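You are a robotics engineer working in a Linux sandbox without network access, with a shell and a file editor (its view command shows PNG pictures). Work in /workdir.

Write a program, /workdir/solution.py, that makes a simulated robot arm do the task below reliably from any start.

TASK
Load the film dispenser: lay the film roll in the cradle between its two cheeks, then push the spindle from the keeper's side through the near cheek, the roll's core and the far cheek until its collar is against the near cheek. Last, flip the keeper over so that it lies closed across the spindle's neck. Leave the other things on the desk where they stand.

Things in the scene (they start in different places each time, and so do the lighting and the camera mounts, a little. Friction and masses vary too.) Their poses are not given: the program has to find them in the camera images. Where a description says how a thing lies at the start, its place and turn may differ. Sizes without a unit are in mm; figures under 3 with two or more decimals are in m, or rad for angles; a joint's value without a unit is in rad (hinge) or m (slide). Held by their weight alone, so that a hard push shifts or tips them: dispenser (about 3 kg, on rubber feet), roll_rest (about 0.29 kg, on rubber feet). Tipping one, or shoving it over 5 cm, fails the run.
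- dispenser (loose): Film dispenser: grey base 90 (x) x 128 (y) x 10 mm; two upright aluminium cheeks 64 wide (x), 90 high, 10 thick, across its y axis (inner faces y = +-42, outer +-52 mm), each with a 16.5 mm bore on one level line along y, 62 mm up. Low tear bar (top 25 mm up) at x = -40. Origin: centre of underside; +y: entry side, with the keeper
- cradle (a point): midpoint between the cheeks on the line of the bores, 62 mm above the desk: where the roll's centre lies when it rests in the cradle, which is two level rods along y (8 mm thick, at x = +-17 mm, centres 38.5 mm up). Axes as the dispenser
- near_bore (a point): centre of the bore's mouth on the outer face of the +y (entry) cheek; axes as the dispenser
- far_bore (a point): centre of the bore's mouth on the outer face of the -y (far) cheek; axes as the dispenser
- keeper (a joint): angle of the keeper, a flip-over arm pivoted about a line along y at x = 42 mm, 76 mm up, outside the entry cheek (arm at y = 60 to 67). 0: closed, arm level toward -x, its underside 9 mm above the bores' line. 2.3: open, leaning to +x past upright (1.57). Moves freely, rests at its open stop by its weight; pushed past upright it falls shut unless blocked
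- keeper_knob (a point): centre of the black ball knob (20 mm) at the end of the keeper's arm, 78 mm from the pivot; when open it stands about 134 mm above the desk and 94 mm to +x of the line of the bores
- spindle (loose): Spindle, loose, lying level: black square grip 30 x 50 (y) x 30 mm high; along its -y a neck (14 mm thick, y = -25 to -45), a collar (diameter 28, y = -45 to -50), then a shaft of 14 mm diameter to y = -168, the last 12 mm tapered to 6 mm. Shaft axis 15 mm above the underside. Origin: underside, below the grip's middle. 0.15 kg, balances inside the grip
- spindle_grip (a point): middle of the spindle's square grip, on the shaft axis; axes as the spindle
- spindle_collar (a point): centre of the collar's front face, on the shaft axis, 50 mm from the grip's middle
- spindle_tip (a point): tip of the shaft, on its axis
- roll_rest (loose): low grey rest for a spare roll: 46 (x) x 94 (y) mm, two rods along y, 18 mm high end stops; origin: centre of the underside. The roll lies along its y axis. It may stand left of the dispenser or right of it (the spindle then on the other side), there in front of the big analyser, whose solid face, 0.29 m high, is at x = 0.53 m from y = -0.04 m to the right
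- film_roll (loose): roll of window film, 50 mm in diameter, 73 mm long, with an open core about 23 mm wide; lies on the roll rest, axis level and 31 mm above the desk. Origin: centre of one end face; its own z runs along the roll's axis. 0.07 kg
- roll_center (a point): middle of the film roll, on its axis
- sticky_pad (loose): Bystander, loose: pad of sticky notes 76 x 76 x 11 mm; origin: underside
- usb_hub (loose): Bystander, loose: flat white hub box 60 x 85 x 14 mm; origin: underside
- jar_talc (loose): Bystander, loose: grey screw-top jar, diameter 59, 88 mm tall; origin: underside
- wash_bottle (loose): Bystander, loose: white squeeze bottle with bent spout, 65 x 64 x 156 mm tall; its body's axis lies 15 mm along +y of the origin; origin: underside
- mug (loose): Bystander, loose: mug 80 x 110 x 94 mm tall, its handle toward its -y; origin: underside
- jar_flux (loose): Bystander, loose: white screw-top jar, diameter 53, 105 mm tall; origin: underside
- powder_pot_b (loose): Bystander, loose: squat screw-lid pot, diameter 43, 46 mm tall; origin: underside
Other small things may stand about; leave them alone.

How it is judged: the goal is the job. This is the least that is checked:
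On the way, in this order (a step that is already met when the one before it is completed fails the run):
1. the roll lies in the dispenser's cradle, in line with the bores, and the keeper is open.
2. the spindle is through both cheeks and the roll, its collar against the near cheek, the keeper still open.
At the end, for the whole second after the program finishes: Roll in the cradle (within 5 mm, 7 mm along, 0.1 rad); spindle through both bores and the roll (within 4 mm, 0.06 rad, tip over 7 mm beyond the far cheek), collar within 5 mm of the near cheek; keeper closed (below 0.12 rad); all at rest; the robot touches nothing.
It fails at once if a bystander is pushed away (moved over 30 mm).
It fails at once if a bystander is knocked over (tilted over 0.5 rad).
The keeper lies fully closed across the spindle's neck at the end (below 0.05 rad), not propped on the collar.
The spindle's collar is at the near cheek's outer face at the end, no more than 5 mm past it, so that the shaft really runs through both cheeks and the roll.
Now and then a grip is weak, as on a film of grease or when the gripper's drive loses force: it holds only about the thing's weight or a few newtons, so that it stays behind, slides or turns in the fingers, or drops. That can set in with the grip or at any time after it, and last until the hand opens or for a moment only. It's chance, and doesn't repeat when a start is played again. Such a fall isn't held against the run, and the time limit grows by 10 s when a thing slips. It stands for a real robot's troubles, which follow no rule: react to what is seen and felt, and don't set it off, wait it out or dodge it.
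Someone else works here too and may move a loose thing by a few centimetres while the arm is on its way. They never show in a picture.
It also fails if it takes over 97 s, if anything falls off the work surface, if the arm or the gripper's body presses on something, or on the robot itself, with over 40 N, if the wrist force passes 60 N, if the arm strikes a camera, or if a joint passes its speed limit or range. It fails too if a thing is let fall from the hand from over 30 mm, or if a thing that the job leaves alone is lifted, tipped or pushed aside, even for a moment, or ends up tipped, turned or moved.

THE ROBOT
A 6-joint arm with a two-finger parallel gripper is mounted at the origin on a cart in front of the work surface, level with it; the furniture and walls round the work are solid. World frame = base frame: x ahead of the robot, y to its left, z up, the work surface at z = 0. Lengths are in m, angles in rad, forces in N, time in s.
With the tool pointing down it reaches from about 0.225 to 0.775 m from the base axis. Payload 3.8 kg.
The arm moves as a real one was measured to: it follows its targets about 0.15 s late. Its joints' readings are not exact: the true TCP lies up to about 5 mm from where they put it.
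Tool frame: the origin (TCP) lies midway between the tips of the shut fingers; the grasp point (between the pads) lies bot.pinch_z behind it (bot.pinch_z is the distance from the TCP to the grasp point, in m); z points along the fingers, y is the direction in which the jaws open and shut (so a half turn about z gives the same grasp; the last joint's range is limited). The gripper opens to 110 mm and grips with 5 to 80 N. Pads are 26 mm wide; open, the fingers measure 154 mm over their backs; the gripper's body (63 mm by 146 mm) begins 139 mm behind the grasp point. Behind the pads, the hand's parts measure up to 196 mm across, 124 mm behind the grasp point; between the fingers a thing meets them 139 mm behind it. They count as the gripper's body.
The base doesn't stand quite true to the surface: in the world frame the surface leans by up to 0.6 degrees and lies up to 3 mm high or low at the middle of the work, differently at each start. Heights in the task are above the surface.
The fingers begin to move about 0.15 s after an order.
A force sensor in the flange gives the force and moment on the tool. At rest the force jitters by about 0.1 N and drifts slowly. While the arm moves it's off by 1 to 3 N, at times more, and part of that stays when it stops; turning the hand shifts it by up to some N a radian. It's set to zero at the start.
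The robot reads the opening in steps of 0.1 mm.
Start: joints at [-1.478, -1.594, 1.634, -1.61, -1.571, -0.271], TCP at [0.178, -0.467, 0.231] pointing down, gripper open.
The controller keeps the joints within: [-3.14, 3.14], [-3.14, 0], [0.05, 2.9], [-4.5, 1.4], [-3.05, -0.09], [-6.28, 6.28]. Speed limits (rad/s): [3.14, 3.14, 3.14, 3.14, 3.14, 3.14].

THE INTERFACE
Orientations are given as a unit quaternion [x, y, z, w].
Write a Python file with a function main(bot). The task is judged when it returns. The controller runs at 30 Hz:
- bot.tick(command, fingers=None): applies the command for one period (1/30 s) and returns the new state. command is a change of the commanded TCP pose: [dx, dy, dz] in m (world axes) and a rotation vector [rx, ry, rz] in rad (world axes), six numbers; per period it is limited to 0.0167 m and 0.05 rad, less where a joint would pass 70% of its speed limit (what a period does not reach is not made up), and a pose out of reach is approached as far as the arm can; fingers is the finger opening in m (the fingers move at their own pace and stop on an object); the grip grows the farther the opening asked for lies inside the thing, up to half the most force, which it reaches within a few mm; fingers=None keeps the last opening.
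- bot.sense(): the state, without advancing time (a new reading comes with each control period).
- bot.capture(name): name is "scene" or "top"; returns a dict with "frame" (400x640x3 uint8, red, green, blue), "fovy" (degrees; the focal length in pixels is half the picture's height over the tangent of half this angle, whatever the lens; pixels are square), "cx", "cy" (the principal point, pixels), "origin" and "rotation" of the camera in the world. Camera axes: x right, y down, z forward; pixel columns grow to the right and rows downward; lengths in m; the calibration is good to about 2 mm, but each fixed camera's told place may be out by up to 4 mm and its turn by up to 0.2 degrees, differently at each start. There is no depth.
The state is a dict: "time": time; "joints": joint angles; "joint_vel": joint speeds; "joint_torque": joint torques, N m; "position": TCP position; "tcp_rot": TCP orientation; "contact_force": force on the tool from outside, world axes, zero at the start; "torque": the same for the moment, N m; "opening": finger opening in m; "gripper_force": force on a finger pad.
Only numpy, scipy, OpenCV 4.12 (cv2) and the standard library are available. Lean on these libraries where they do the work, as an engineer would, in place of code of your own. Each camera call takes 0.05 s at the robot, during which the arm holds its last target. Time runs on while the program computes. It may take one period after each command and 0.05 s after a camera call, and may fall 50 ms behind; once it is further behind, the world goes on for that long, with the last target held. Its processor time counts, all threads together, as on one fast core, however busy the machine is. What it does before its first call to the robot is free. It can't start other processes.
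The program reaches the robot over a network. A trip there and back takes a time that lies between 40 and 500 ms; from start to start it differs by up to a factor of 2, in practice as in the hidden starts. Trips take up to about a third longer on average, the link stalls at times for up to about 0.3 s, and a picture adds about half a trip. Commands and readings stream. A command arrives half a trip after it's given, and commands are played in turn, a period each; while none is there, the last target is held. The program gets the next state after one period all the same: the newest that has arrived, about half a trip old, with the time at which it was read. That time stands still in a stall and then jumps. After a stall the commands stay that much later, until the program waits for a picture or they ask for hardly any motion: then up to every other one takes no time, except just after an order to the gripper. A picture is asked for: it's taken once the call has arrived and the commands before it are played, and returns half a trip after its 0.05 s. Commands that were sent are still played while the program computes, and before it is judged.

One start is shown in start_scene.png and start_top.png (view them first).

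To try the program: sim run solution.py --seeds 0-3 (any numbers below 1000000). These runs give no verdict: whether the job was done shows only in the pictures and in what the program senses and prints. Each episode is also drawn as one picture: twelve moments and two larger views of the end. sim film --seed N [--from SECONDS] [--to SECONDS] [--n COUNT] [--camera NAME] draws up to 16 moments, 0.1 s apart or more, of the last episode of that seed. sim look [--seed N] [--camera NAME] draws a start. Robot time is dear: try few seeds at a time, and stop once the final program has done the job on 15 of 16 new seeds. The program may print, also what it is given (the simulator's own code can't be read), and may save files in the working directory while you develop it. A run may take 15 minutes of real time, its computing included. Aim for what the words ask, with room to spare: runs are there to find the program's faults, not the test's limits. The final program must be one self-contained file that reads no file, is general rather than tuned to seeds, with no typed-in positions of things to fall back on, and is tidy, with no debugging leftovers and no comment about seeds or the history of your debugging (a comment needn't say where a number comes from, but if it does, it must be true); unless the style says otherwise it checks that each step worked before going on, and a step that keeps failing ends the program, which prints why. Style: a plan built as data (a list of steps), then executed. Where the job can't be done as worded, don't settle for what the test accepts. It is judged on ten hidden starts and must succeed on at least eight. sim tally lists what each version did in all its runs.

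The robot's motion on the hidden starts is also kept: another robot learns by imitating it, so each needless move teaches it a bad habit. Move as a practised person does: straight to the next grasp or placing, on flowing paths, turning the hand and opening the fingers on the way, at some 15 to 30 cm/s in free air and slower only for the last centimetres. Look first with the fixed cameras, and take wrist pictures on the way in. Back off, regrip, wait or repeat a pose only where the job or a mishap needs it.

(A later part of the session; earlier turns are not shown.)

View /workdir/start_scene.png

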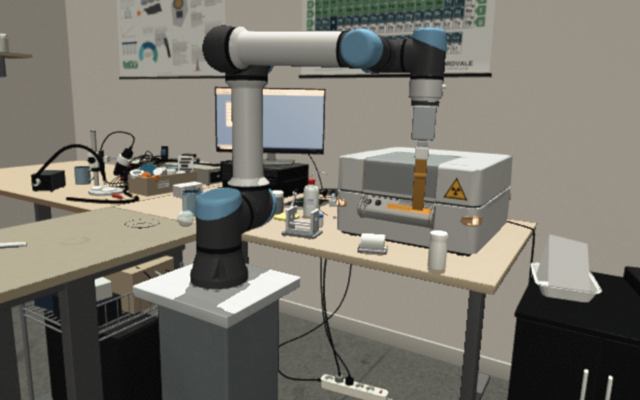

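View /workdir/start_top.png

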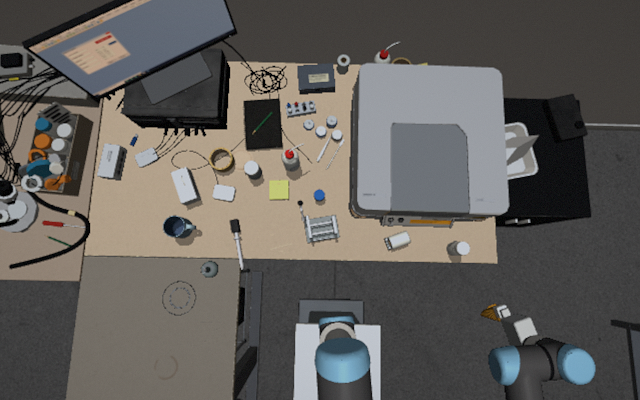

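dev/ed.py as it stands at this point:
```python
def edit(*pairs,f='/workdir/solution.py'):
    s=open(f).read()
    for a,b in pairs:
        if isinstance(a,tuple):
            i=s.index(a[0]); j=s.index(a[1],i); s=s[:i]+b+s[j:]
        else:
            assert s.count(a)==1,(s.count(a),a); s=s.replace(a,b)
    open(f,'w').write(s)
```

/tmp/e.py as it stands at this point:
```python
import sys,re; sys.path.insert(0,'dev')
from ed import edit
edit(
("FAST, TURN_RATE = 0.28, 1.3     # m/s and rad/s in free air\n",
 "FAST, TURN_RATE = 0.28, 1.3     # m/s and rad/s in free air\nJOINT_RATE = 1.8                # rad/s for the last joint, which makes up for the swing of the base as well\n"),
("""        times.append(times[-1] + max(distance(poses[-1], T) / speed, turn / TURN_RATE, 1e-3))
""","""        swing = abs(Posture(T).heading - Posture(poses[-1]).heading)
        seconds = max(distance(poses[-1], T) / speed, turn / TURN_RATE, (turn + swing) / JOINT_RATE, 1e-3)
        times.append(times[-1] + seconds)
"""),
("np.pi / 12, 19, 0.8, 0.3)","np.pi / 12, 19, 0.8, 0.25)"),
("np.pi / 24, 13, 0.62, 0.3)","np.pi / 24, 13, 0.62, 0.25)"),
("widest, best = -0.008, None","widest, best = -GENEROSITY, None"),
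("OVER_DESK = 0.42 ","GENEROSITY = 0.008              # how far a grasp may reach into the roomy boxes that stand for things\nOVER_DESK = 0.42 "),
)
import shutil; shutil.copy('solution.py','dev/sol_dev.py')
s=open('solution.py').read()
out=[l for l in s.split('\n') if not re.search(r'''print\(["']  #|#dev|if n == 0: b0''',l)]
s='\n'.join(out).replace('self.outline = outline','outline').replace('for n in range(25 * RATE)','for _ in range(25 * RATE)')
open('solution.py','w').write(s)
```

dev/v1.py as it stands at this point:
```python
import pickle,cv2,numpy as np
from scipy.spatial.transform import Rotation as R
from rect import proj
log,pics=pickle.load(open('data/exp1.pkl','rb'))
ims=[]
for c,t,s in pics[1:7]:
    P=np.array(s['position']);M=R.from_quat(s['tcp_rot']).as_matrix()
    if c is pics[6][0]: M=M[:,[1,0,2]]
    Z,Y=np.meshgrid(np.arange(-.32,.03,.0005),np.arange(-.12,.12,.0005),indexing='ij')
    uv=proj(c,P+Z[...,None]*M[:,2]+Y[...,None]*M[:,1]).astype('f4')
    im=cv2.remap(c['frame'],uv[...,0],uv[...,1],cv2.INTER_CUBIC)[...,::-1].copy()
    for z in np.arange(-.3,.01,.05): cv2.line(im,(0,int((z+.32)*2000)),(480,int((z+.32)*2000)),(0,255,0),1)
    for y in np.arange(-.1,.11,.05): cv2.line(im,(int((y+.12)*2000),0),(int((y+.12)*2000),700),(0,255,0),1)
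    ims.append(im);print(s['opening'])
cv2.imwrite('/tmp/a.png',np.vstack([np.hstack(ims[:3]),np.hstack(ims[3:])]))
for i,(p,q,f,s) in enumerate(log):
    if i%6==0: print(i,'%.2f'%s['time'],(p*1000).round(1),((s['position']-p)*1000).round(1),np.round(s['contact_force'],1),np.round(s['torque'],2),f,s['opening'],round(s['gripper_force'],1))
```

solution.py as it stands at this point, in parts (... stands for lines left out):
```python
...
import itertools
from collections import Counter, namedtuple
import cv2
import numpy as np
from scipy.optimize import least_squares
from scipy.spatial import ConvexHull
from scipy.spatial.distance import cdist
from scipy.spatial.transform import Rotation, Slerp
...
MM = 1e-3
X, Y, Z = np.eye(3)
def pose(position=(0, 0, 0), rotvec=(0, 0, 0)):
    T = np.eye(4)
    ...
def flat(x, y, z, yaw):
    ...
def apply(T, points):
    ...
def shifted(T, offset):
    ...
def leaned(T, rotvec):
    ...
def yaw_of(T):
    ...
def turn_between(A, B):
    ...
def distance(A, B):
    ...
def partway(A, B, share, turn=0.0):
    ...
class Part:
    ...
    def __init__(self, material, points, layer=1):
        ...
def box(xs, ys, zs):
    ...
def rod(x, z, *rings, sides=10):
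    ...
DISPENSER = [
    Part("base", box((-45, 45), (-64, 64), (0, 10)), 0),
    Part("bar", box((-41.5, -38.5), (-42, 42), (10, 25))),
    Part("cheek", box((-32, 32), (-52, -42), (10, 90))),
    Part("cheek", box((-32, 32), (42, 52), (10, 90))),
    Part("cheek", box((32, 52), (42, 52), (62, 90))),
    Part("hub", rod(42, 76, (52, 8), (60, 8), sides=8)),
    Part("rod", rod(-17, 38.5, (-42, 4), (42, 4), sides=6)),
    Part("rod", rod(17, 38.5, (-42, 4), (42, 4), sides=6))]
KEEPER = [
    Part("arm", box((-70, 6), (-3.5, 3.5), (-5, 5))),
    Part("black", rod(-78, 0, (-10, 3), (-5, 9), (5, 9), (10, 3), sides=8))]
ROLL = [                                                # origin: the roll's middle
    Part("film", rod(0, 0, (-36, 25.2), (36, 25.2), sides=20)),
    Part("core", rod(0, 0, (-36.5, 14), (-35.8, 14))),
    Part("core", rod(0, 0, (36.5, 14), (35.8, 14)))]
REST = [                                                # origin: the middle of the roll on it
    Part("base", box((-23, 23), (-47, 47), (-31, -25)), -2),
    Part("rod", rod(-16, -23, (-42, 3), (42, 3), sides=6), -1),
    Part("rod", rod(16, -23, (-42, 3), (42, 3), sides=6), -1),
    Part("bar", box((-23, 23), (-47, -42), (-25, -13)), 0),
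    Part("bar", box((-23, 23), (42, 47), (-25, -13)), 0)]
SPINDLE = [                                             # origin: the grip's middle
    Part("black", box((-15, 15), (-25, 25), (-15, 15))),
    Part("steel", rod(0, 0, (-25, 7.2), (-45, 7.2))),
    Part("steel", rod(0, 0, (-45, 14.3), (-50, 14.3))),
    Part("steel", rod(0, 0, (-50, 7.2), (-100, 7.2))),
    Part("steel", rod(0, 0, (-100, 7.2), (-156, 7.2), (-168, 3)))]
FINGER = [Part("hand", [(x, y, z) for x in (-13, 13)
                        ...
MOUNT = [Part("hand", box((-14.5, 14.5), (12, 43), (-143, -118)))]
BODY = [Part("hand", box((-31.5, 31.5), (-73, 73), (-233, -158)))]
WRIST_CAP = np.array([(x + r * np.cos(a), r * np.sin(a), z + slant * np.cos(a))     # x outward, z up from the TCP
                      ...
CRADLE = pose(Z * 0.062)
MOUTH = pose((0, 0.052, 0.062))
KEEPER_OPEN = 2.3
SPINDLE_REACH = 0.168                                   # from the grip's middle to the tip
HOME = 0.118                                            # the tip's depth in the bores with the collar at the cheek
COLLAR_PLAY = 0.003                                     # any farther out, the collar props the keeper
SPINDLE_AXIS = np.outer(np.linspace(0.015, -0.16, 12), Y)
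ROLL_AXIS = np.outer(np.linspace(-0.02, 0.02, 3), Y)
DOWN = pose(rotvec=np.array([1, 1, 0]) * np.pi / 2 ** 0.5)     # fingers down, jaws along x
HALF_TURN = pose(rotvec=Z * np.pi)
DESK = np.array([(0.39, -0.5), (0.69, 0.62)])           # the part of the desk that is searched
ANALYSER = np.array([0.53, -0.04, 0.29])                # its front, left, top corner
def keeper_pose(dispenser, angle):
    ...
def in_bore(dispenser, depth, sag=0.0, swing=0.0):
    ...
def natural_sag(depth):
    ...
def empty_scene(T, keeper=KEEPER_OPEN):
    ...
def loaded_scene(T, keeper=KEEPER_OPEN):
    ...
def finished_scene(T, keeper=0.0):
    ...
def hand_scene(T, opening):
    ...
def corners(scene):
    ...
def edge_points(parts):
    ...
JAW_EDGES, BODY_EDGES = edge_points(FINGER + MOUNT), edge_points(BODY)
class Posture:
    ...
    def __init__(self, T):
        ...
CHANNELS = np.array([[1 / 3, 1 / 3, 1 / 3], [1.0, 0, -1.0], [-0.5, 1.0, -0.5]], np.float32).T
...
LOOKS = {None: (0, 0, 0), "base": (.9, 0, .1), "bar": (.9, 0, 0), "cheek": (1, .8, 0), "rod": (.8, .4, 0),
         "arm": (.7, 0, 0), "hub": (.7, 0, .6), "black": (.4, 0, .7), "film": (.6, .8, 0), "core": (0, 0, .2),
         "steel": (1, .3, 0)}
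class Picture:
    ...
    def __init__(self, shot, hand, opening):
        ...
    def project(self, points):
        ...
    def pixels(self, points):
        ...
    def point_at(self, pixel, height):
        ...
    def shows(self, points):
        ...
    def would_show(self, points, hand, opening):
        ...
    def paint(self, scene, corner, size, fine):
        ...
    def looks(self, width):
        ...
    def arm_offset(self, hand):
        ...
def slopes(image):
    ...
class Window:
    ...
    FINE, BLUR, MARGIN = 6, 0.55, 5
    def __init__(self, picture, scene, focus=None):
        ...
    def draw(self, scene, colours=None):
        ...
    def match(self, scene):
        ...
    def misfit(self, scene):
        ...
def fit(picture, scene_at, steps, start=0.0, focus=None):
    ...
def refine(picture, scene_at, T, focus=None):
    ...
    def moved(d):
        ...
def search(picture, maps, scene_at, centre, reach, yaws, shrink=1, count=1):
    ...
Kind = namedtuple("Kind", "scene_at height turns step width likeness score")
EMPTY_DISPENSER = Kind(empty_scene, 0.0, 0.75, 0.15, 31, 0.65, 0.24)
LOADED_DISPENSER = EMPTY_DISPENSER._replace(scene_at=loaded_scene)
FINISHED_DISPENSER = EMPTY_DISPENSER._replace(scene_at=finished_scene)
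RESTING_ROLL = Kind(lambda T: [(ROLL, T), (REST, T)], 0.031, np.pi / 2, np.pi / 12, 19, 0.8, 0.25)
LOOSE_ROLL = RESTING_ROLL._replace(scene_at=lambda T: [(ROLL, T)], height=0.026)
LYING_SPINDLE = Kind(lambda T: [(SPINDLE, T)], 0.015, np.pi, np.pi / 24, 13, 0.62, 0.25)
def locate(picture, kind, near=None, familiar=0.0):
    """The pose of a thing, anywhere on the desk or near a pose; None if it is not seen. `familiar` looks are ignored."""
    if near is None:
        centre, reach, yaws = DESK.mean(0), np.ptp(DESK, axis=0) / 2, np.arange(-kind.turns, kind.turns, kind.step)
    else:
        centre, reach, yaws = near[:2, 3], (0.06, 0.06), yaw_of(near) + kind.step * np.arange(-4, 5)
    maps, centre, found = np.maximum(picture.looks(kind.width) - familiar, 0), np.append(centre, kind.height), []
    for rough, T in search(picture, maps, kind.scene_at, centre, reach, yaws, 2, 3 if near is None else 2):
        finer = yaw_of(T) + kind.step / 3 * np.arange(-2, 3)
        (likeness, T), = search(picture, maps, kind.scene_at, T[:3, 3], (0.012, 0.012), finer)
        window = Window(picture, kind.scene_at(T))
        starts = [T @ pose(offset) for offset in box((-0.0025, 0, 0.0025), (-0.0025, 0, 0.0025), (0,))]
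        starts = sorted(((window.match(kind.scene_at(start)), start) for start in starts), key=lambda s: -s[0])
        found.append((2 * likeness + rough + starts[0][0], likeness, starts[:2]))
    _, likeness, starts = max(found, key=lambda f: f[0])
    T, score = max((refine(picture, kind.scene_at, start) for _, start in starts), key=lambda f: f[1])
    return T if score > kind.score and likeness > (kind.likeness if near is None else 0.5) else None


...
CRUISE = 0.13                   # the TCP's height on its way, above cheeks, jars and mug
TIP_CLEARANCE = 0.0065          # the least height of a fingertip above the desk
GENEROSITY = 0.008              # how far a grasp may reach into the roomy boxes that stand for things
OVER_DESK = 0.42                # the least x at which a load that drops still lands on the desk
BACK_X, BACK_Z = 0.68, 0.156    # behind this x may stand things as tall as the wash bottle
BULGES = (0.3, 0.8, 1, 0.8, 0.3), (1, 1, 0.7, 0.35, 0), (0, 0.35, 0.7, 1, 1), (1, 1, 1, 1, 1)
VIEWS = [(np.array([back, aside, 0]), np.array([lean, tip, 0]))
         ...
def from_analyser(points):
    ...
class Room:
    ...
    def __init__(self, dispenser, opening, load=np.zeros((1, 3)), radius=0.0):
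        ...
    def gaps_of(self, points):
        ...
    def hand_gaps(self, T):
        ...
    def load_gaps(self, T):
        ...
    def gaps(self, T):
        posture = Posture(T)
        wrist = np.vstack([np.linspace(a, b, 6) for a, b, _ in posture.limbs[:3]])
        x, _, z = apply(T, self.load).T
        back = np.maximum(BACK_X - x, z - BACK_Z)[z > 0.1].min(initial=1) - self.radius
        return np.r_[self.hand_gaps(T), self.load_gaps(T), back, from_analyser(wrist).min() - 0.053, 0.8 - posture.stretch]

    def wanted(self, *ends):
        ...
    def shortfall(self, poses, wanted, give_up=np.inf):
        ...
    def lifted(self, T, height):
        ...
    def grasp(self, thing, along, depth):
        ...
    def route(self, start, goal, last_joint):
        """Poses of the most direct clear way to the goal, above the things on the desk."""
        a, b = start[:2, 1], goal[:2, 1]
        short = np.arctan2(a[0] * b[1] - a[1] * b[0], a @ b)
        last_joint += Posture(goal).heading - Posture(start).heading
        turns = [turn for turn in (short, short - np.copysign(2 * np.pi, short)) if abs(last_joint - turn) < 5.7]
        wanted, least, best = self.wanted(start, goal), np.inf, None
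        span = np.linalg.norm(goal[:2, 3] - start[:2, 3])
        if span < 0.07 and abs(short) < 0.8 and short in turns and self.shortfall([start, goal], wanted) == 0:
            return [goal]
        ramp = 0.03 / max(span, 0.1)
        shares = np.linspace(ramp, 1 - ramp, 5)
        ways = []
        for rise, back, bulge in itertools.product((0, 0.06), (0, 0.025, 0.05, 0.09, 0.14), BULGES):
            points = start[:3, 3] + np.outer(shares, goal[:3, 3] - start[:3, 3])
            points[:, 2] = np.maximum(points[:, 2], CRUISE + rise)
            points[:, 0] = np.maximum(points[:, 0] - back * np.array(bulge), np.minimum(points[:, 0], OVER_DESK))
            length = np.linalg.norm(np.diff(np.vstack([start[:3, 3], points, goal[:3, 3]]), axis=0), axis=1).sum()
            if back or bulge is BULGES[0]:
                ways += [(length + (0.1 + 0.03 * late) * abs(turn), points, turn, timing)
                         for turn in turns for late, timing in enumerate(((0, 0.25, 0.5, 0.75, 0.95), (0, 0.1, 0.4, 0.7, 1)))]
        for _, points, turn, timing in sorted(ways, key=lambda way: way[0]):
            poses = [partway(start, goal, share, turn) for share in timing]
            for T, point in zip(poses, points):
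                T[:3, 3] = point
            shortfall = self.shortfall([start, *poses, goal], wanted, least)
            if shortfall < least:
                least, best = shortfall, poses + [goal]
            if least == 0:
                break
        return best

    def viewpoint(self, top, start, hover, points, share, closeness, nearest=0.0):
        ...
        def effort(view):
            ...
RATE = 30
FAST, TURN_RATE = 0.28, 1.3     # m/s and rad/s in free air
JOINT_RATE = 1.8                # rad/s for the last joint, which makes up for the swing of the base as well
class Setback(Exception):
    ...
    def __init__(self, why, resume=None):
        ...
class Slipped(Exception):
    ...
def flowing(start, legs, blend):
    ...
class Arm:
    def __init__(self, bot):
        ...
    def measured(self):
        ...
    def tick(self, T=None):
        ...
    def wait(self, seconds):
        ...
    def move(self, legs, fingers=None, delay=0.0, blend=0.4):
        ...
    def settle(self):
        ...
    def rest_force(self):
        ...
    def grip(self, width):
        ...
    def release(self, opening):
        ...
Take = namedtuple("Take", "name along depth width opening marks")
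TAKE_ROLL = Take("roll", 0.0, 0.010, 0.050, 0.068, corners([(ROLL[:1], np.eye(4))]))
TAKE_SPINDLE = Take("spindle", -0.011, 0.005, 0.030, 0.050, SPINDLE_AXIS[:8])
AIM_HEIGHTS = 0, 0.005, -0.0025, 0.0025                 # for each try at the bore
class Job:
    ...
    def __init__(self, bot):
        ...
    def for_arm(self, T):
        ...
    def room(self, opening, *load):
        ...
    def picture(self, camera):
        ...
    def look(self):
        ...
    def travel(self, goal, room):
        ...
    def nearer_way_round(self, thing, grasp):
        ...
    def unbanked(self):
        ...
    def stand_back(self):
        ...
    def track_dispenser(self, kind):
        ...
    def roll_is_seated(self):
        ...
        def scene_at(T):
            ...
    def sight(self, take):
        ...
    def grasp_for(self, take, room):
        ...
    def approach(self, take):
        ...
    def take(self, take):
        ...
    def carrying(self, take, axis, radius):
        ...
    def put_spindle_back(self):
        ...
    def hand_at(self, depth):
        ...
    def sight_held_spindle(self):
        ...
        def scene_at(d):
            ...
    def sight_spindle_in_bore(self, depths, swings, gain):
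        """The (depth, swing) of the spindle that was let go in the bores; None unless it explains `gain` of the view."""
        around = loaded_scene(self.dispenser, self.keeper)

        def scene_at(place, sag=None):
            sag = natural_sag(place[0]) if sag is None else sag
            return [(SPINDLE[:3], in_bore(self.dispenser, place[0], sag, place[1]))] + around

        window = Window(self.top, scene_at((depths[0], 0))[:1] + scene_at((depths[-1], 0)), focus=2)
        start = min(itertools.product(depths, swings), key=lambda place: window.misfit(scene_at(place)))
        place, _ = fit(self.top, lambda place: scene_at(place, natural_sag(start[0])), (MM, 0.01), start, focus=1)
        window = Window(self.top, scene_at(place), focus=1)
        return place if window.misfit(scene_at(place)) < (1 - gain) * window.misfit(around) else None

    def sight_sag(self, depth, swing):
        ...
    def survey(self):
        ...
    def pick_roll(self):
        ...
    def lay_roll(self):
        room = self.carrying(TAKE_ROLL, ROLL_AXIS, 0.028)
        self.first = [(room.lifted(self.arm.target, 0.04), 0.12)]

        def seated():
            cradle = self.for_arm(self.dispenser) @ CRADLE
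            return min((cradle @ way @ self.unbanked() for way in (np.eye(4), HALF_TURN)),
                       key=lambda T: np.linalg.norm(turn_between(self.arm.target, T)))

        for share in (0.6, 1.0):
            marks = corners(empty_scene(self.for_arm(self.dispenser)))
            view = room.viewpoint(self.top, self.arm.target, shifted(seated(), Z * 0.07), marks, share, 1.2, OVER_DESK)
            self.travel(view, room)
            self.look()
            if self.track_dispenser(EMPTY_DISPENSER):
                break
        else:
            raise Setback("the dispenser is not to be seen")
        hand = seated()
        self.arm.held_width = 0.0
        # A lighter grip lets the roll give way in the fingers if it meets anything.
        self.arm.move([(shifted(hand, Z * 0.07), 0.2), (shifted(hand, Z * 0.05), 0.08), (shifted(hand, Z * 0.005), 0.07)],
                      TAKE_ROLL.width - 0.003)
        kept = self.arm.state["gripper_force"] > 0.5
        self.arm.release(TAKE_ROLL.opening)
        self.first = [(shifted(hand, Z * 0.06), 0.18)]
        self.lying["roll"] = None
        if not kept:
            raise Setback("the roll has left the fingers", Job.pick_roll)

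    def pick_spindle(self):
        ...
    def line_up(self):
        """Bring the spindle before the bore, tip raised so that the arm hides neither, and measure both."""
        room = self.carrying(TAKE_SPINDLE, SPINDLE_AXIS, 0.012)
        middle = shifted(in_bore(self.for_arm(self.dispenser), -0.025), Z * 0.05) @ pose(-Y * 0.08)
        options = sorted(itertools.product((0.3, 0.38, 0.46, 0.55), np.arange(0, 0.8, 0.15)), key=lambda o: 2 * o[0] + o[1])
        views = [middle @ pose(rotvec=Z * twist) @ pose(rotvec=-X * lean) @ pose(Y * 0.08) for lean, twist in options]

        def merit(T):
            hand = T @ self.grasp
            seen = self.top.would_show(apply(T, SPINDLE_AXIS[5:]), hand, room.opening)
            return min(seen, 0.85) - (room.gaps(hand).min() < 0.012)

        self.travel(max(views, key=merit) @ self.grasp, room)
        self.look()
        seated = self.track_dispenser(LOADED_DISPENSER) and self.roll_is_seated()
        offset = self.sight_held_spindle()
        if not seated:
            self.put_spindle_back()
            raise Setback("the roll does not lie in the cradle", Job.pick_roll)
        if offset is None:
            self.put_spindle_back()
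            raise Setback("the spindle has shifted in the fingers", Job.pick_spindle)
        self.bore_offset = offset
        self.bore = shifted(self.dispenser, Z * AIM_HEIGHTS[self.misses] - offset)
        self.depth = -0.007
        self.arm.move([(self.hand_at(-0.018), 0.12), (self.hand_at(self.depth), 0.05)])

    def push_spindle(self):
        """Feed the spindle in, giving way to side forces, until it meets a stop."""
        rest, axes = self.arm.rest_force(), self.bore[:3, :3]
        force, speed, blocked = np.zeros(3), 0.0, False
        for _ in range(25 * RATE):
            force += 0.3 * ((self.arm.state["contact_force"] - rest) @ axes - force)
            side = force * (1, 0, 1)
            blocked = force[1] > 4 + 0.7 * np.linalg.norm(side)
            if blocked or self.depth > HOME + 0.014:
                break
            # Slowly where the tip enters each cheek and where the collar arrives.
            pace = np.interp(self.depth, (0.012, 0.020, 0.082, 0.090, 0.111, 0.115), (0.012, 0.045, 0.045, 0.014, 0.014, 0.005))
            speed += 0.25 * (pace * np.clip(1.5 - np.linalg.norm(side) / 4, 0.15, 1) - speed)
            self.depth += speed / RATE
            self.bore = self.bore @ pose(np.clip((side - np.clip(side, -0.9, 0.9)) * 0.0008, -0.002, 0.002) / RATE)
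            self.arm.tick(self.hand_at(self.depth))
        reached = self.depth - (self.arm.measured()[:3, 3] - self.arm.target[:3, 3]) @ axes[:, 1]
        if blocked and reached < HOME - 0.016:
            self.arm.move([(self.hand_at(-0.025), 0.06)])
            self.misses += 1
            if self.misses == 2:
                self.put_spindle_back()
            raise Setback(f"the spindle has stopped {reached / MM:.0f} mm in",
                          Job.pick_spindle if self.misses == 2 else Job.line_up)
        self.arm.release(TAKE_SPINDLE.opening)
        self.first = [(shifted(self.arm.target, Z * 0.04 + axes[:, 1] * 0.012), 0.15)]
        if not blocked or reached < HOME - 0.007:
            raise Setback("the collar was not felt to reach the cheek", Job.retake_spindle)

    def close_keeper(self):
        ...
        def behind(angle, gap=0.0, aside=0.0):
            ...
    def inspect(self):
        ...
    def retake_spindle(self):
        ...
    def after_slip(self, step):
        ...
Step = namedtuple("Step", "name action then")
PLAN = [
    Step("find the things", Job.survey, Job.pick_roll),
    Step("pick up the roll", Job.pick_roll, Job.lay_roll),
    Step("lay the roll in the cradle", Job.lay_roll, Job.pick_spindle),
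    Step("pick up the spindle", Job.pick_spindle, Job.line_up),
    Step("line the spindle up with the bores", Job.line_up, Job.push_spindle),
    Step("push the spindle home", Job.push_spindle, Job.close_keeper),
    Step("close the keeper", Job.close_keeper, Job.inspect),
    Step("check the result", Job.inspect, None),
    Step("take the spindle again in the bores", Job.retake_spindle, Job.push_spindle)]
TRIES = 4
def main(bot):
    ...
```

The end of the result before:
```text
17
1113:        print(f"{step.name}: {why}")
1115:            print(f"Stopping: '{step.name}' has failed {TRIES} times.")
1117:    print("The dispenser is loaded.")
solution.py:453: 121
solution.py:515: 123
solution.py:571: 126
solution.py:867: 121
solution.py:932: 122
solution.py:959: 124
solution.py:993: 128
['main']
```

```bash
cd /workdir && cat > /tmp/e.py <<'E'
import sys,re; sys.path.insert(0,'dev')
from ed import edit
P=(
('"""The pose of a thing, anywhere on the desk or near a pose; None if it is not seen. `familiar` looks are ignored."""',
 '"""The pose of a thing, anywhere on the desk or near a pose, or None. `familiar` looks are ignored."""'),
("""        return np.r_[self.hand_gaps(T), self.load_gaps(T), back, from_analyser(wrist).min() - 0.053, 0.8 - posture.stretch]
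""","""        arm = from_analyser(wrist).min() - 0.053, 0.8 - posture.stretch
        return np.r_[self.hand_gaps(T), self.load_gaps(T), back, arm]
"""),
("enumerate(((0, 0.25, 0.5, 0.75, 0.95), (0, 0.1, 0.4, 0.7, 1)))]","enumerate(TURN_TIMINGS)]"),
("VIEWS = [","TURN_TIMINGS = (0, 0.25, 0.5, 0.75, 0.95), (0, 0.1, 0.4, 0.7, 1)\nVIEWS = ["),
('"""The (depth, swing) of the spindle that was let go in the bores; None unless it explains `gain` of the view."""',
 '"""The (depth, swing) of the spindle let go in the bores; None unless it explains `gain` of the view."""'),
("""        self.arm.move([(shifted(hand, Z * 0.07), 0.2), (shifted(hand, Z * 0.05), 0.08), (shifted(hand, Z * 0.005), 0.07)],
                      TAKE_ROLL.width - 0.003)
""","""        descent = [(shifted(hand, Z * height), speed) for height, speed in ((0.07, 0.2), (0.05, 0.08), (0.005, 0.07))]
        self.arm.move(descent, TAKE_ROLL.width - 0.003)
"""),
("""        options = sorted(itertools.product((0.3, 0.38, 0.46, 0.55), np.arange(0, 0.8, 0.15)), key=lambda o: 2 * o[0] + o[1])
""","""        options = sorted(itertools.product((0.3, 0.38, 0.46, 0.55), np.arange(0, 0.8, 0.15)),
                         key=lambda o: 2 * o[0] + o[1])
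"""),
("""            pace = np.interp(self.depth, (0.012, 0.020, 0.082, 0.090, 0.111, 0.115), (0.012, 0.045, 0.045, 0.014, 0.014, 0.005))
""","""            pace = np.interp(self.depth, (0.012, 0.020, 0.082, 0.090, 0.111, 0.115),
                             (0.012, 0.045, 0.045, 0.014, 0.014, 0.005))
"""))
edit(*P); edit(*P,f='dev/sol_dev.py')
E
python3 /tmp/e.py; awk 'length>120{print NR": "length}' solution.py; md5sum solution.py; sim run solution.py --seeds 300-303
```

```text
d4a983e6d22d49aaab56286a68871914  solution.py
seed 300: ran (27.97 s, 0.83 s of it while the program computed)
  peaks (forces smoothed over 0.04 s; joint_speed as a share of its limit): {'wrist_N': 12.65, 'joint_speed': 0.44}; upsets: ['spindle was moved 15 mm at 10.2 s']
  printed:
    The dispenser is loaded.
seed 301: ran (28.88 s, 0.86 s of it while the program computed)
  peaks (forces smoothed over 0.04 s; joint_speed as a share of its limit): {'wrist_N': 16.83, 'joint_speed': 0.34}; upsets: ['spindle was moved 23 mm at 7.6 s']
  printed:
    The dispenser is loaded.
seed 302: ran (31.92 s, 1.03 s of it while the program computed)
  peaks (forces smoothed over 0.04 s; joint_speed as a share of its limit): {'wrist_N': 14.0, 'joint_speed': 0.33}; upsets: ['spindle was moved 35 mm at 2.8 s']
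  printed:
    The dispenser is loaded.
seed 303: ran (29.51 s, 0.9 s of it while the program computed)
  peaks (forces smoothed over 0.04 s; joint_speed as a share of its limit): {'wrist_N': 12.22, 'joint_speed': 0.44}
  printed:
    The dispenser is loaded.
seed 300 drawn, picture: /workdir/pics/film_62_300.png
seed 301 drawn, picture: /workdir/pics/film_62_301.png
seed 302 drawn, picture: /workdir/pics/film_62_302.png
seed 303 drawn, picture: /workdir/pics/film_62_303.png
4 run
```

View /workdir/pics/film_62_300.png

View /workdir/pics/film_62_302.png

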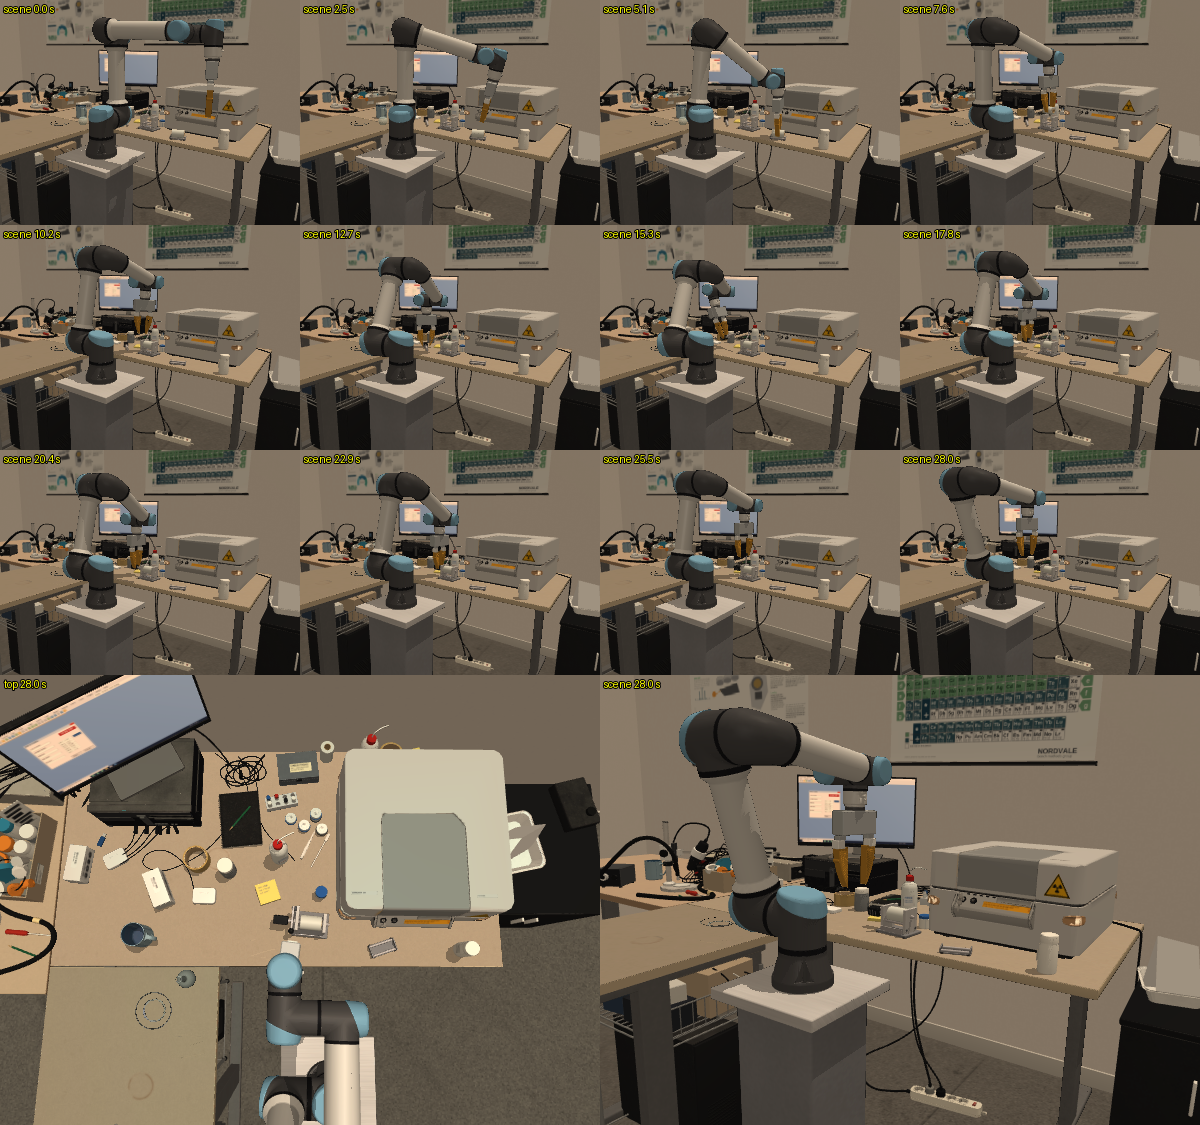

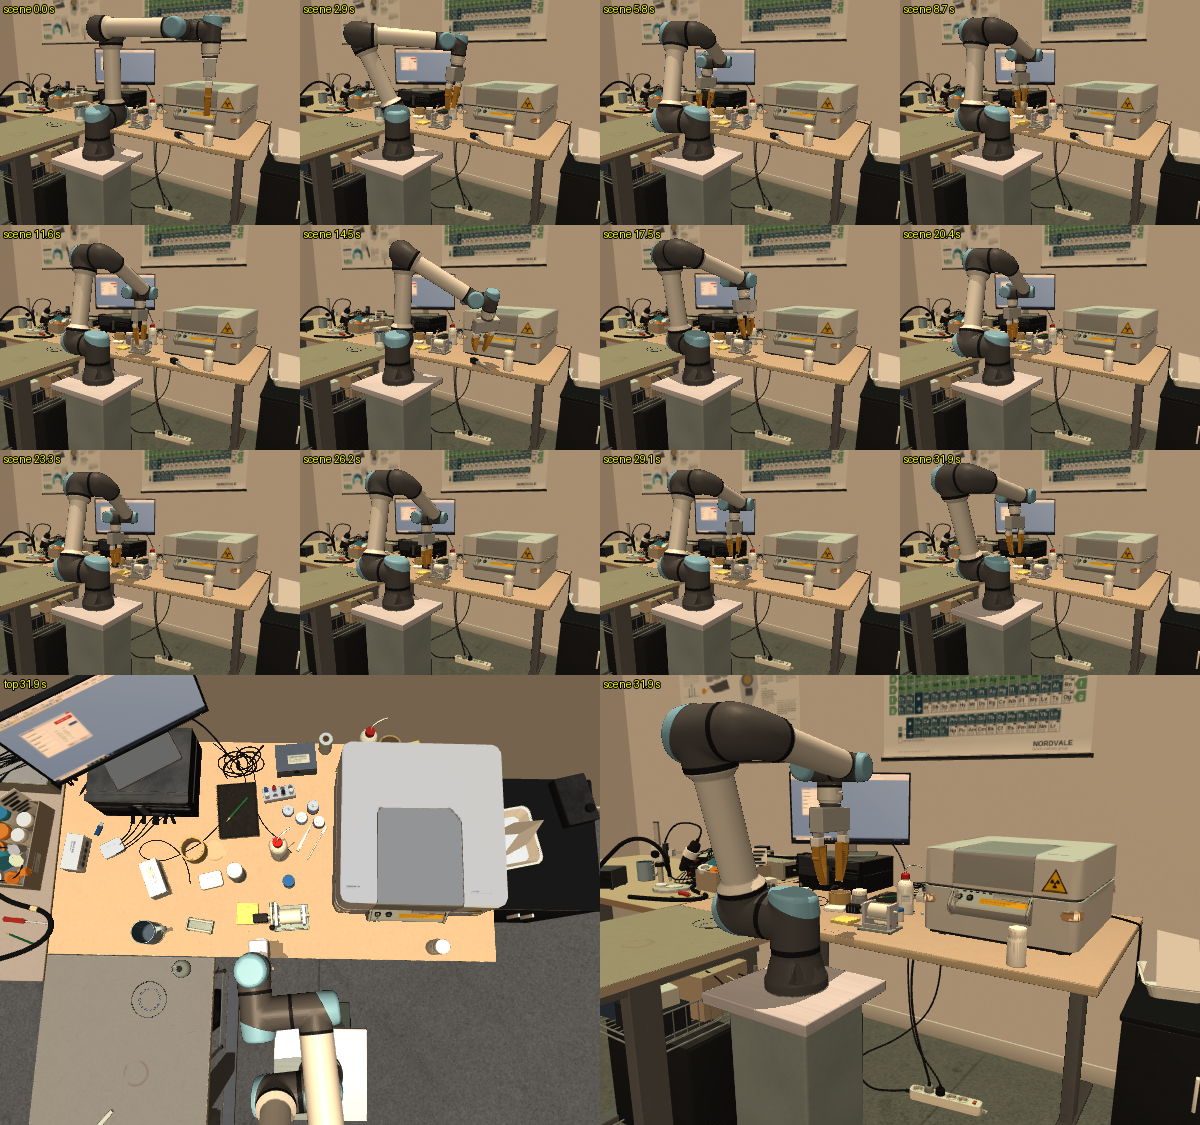

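```bash
cd /workdir && sim run solution.py --seeds 304-309
```

```text
seed 304: ran (32.19 s, 0.72 s of it while the program computed)
  peaks (forces smoothed over 0.04 s; joint_speed as a share of its limit): {'wrist_N': 14.91, 'joint_speed': 0.33}
  printed:
    The dispenser is loaded.
seed 305: ran (32.76 s, 1.17 s of it while the program computed)
  peaks (forces smoothed over 0.04 s; joint_speed as a share of its limit): {'wrist_N': 14.08, 'joint_speed': 0.54}; upsets: ['spindle was moved 32 mm at 7.4 s']
  printed:
    pick up the spindle: the spindle is not to be seen
    The dispenser is loaded.
seed 306: ran (30.77 s, 1.27 s of it while the program computed)
  peaks (forces smoothed over 0.04 s; joint_speed as a share of its limit): {'wrist_N': 18.96, 'joint_speed': 0.35}; upsets: ['spindle was moved 31 mm at 9.9 s']
  printed:
    The dispenser is loaded.
seed 307: ran (33.07 s, 0.88 s of it while the program computed)
  peaks (forces smoothed over 0.04 s; joint_speed as a share of its limit): {'wrist_N': 14.31, 'joint_speed': 0.59}
  printed:
    The dispenser is loaded.
seed 308: ran (30.42 s, 0.79 s of it while the program computed)
  peaks (forces smoothed over 0.04 s; joint_speed as a share of its limit): {'wrist_N': 12.55, 'joint_speed': 0.34}; upsets: ['spindle was moved 21 mm at 2.6 s']
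  printed:
    The dispenser is loaded.
seed 309: ran (30.45 s, 0.87 s of it while the program computed)
  peaks (forces smoothed over 0.04 s; joint_speed as a share of its limit): {'wrist_N': 13.85, 'joint_speed': 0.44}
  printed:
    The dispenser is loaded.
seed 304 drawn, picture: /workdir/pics/film_68_304.png
seed 305 drawn, picture: /workdir/pics/film_68_305.png
seed 306 drawn, picture: /workdir/pics/film_68_306.png
seed 307 drawn, picture: /workdir/pics/film_68_307.png
seed 308 drawn, picture: /workdir/pics/film_68_308.png
seed 309 drawn, picture: /workdir/pics/film_68_309.png
6 run
```

View /workdir/pics/film_68_305.png

```bash
cd /workdir && sim film --seed 305 --from 10 --to 19 --n 12 --camera top
```

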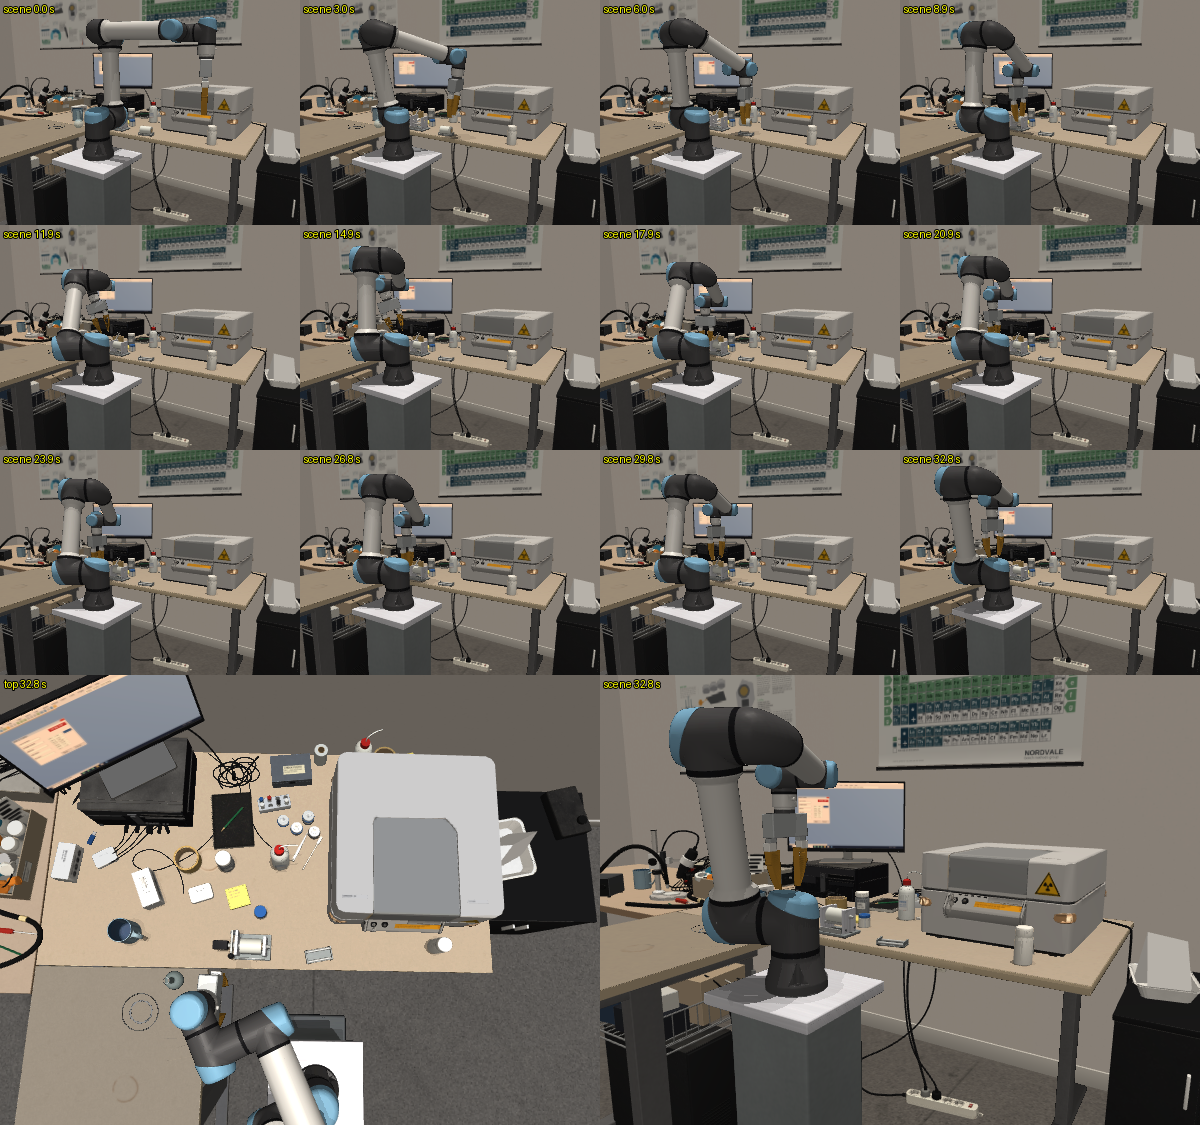

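```text
picture: /workdir/pics/part_3_305.png
```

View /workdir/pics/part_3_305.png

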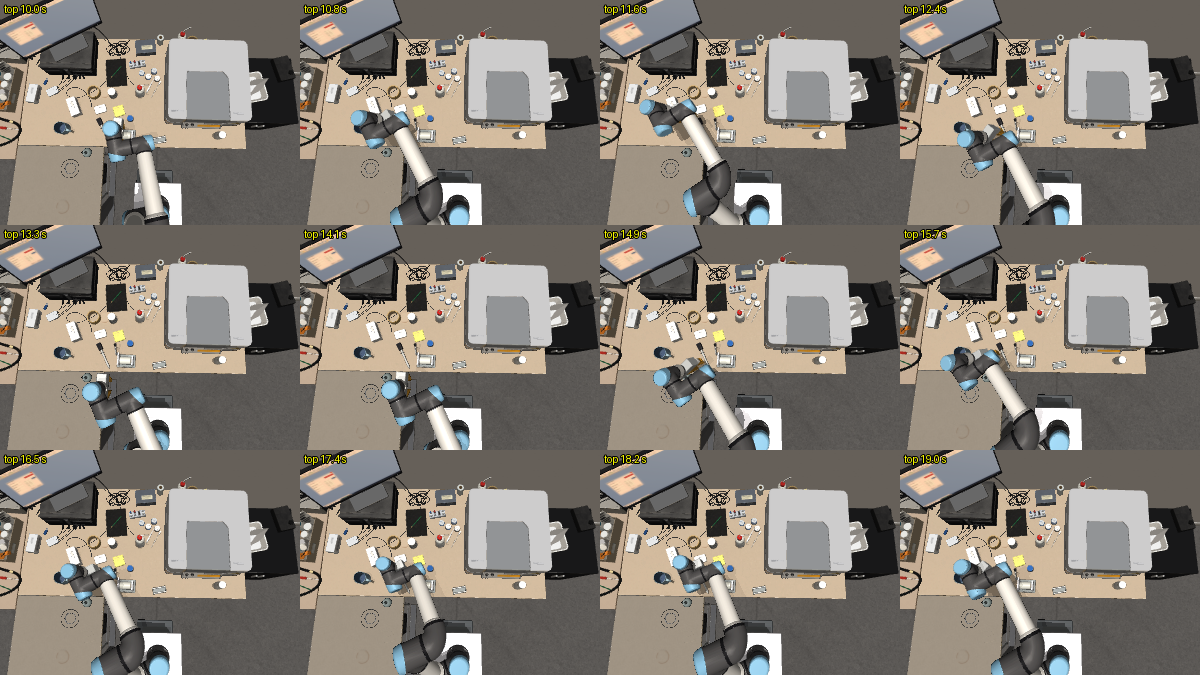

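```bash
cd /workdir && sim run solution.py --seeds 310-315
```

```text
seed 310: ran (28.35 s, 0.99 s of it while the program computed)
  peaks (forces smoothed over 0.04 s; joint_speed as a share of its limit): {'wrist_N': 12.59, 'joint_speed': 0.49}
  printed:
    The dispenser is loaded.
seed 311: ran (28.71 s, 1.18 s of it while the program computed)
  peaks (forces smoothed over 0.04 s; joint_speed as a share of its limit): {'wrist_N': 13.62, 'joint_speed': 0.35}
  printed:
    The dispenser is loaded.
seed 312: ran (32.89 s, 0.92 s of it while the program computed)
  peaks (forces smoothed over 0.04 s; joint_speed as a share of its limit): {'wrist_N': 15.56, 'joint_speed': 0.43}; upsets: ['spindle was moved 31 mm at 13.1 s']
  printed:
    The dispenser is loaded.
seed 313: ran (30.9 s, 1.0 s of it while the program computed)
  peaks (forces smoothed over 0.04 s; joint_speed as a share of its limit): {'wrist_N': 7.03, 'joint_speed': 0.37}; upsets: ['spindle was moved 16 mm at 2.3 s']
  printed:
    The dispenser is loaded.
seed 314: ran (31.85 s, 1.57 s of it while the program computed)
  peaks (forces smoothed over 0.04 s; joint_speed as a share of its limit): {'wrist_N': 14.4, 'joint_speed': 0.47}; upsets: ['spindle was moved 18 mm at 7.8 s']
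  printed:
    push the spindle home: the collar was not felt to reach the cheek
    take the spindle again in the bores: the spindle is home after all
    The dispenser is loaded.
seed 315: ran (32.44 s, 1.0 s of it while the program computed)
  peaks (forces smoothed over 0.04 s; joint_speed as a share of its limit): {'wrist_N': 19.02, 'joint_speed': 0.58}
  printed:
    The dispenser is loaded.
seed 310 drawn, picture: /workdir/pics/film_74_310.png
seed 311 drawn, picture: /workdir/pics/film_74_311.png
seed 312 drawn, picture: /workdir/pics/film_74_312.png
seed 313 drawn, picture: /workdir/pics/film_74_313.png
seed 314 drawn, picture: /workdir/pics/film_74_314.png
seed 315 drawn, picture: /workdir/pics/film_74_315.png
6 run
```

```bash
cd /workdir && cat > /tmp/m.py <<'E'
import cv2,glob,numpy as np
tiles=[]
for s in range(300,316):
    im=cv2.imread(sorted(glob.glob(f'pics/film_*_{s}.png'))[-1])
    top=im[675+195:675+305,195:355]; t=cv2.resize(top,None,fx=2.8,fy=2.8,interpolation=cv2.INTER_CUBIC)
    cv2.putText(t,str(s),(5,20),0,.7,(0,0,255),2); tiles.append(t)
cv2.imwrite('/tmp/a.png',np.vstack([np.hstack(tiles[i:i+4]) for i in range(0,16,4)]))
E
python3 /tmp/m.py; sim tally | tail -3; md5sum solution.py
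```

View /tmp/a.png

```text
version 5, dev/probe.py: 1 runs, on seeds 4; peak wrist force 7 N, highest fall 0 mm, largest shift of a thing to be left alone 0 mm
version 6, dev/inj.py: 12 runs, on seeds 100-101,104-105,107; peak wrist force 16 N, highest fall 707 mm, largest shift of a thing to be left alone 0 mm
version 7, solution.py as it stands: 16 runs, on seeds 300-315; peak wrist force 19 N, highest fall 5 mm, largest shift of a thing to be left alone 0 mm
d4a983e6d22d49aaab56286a68871914  solution.py
```

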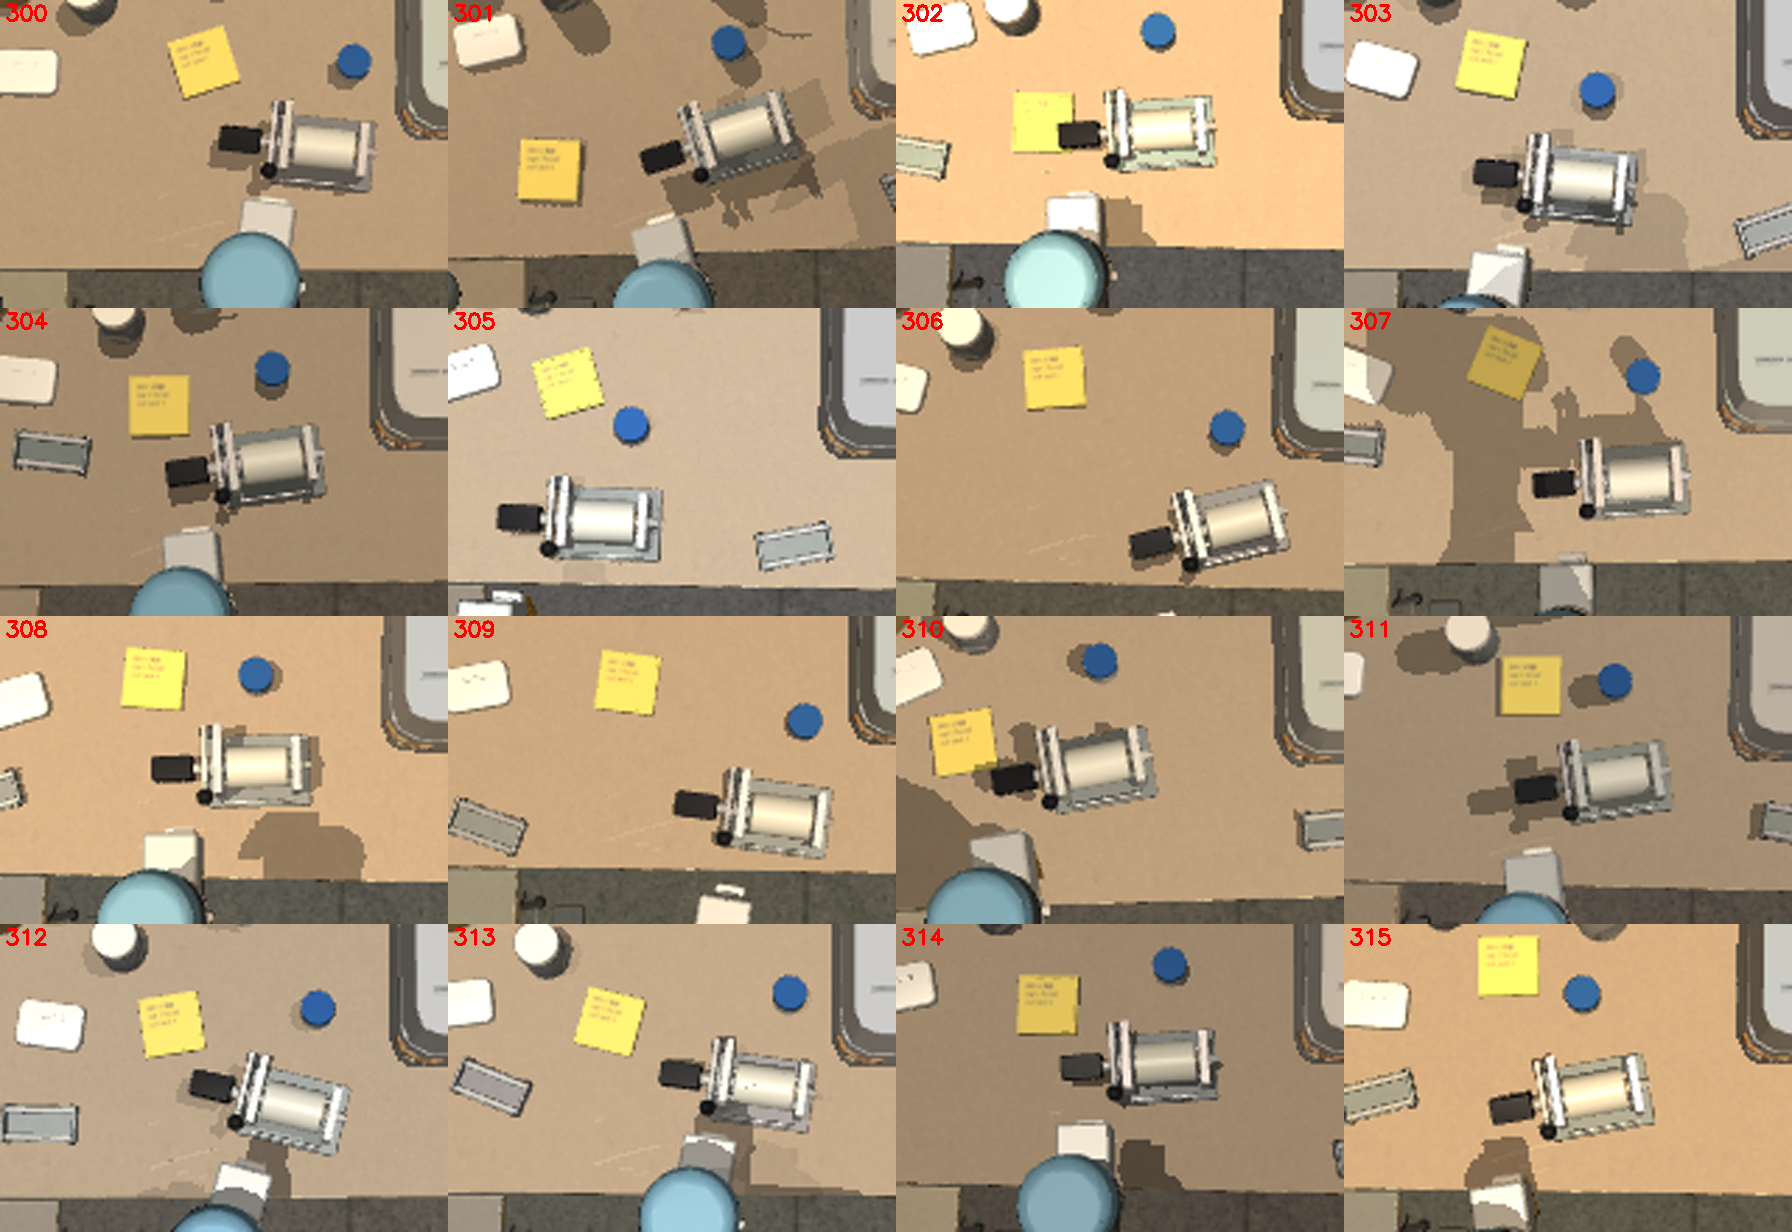

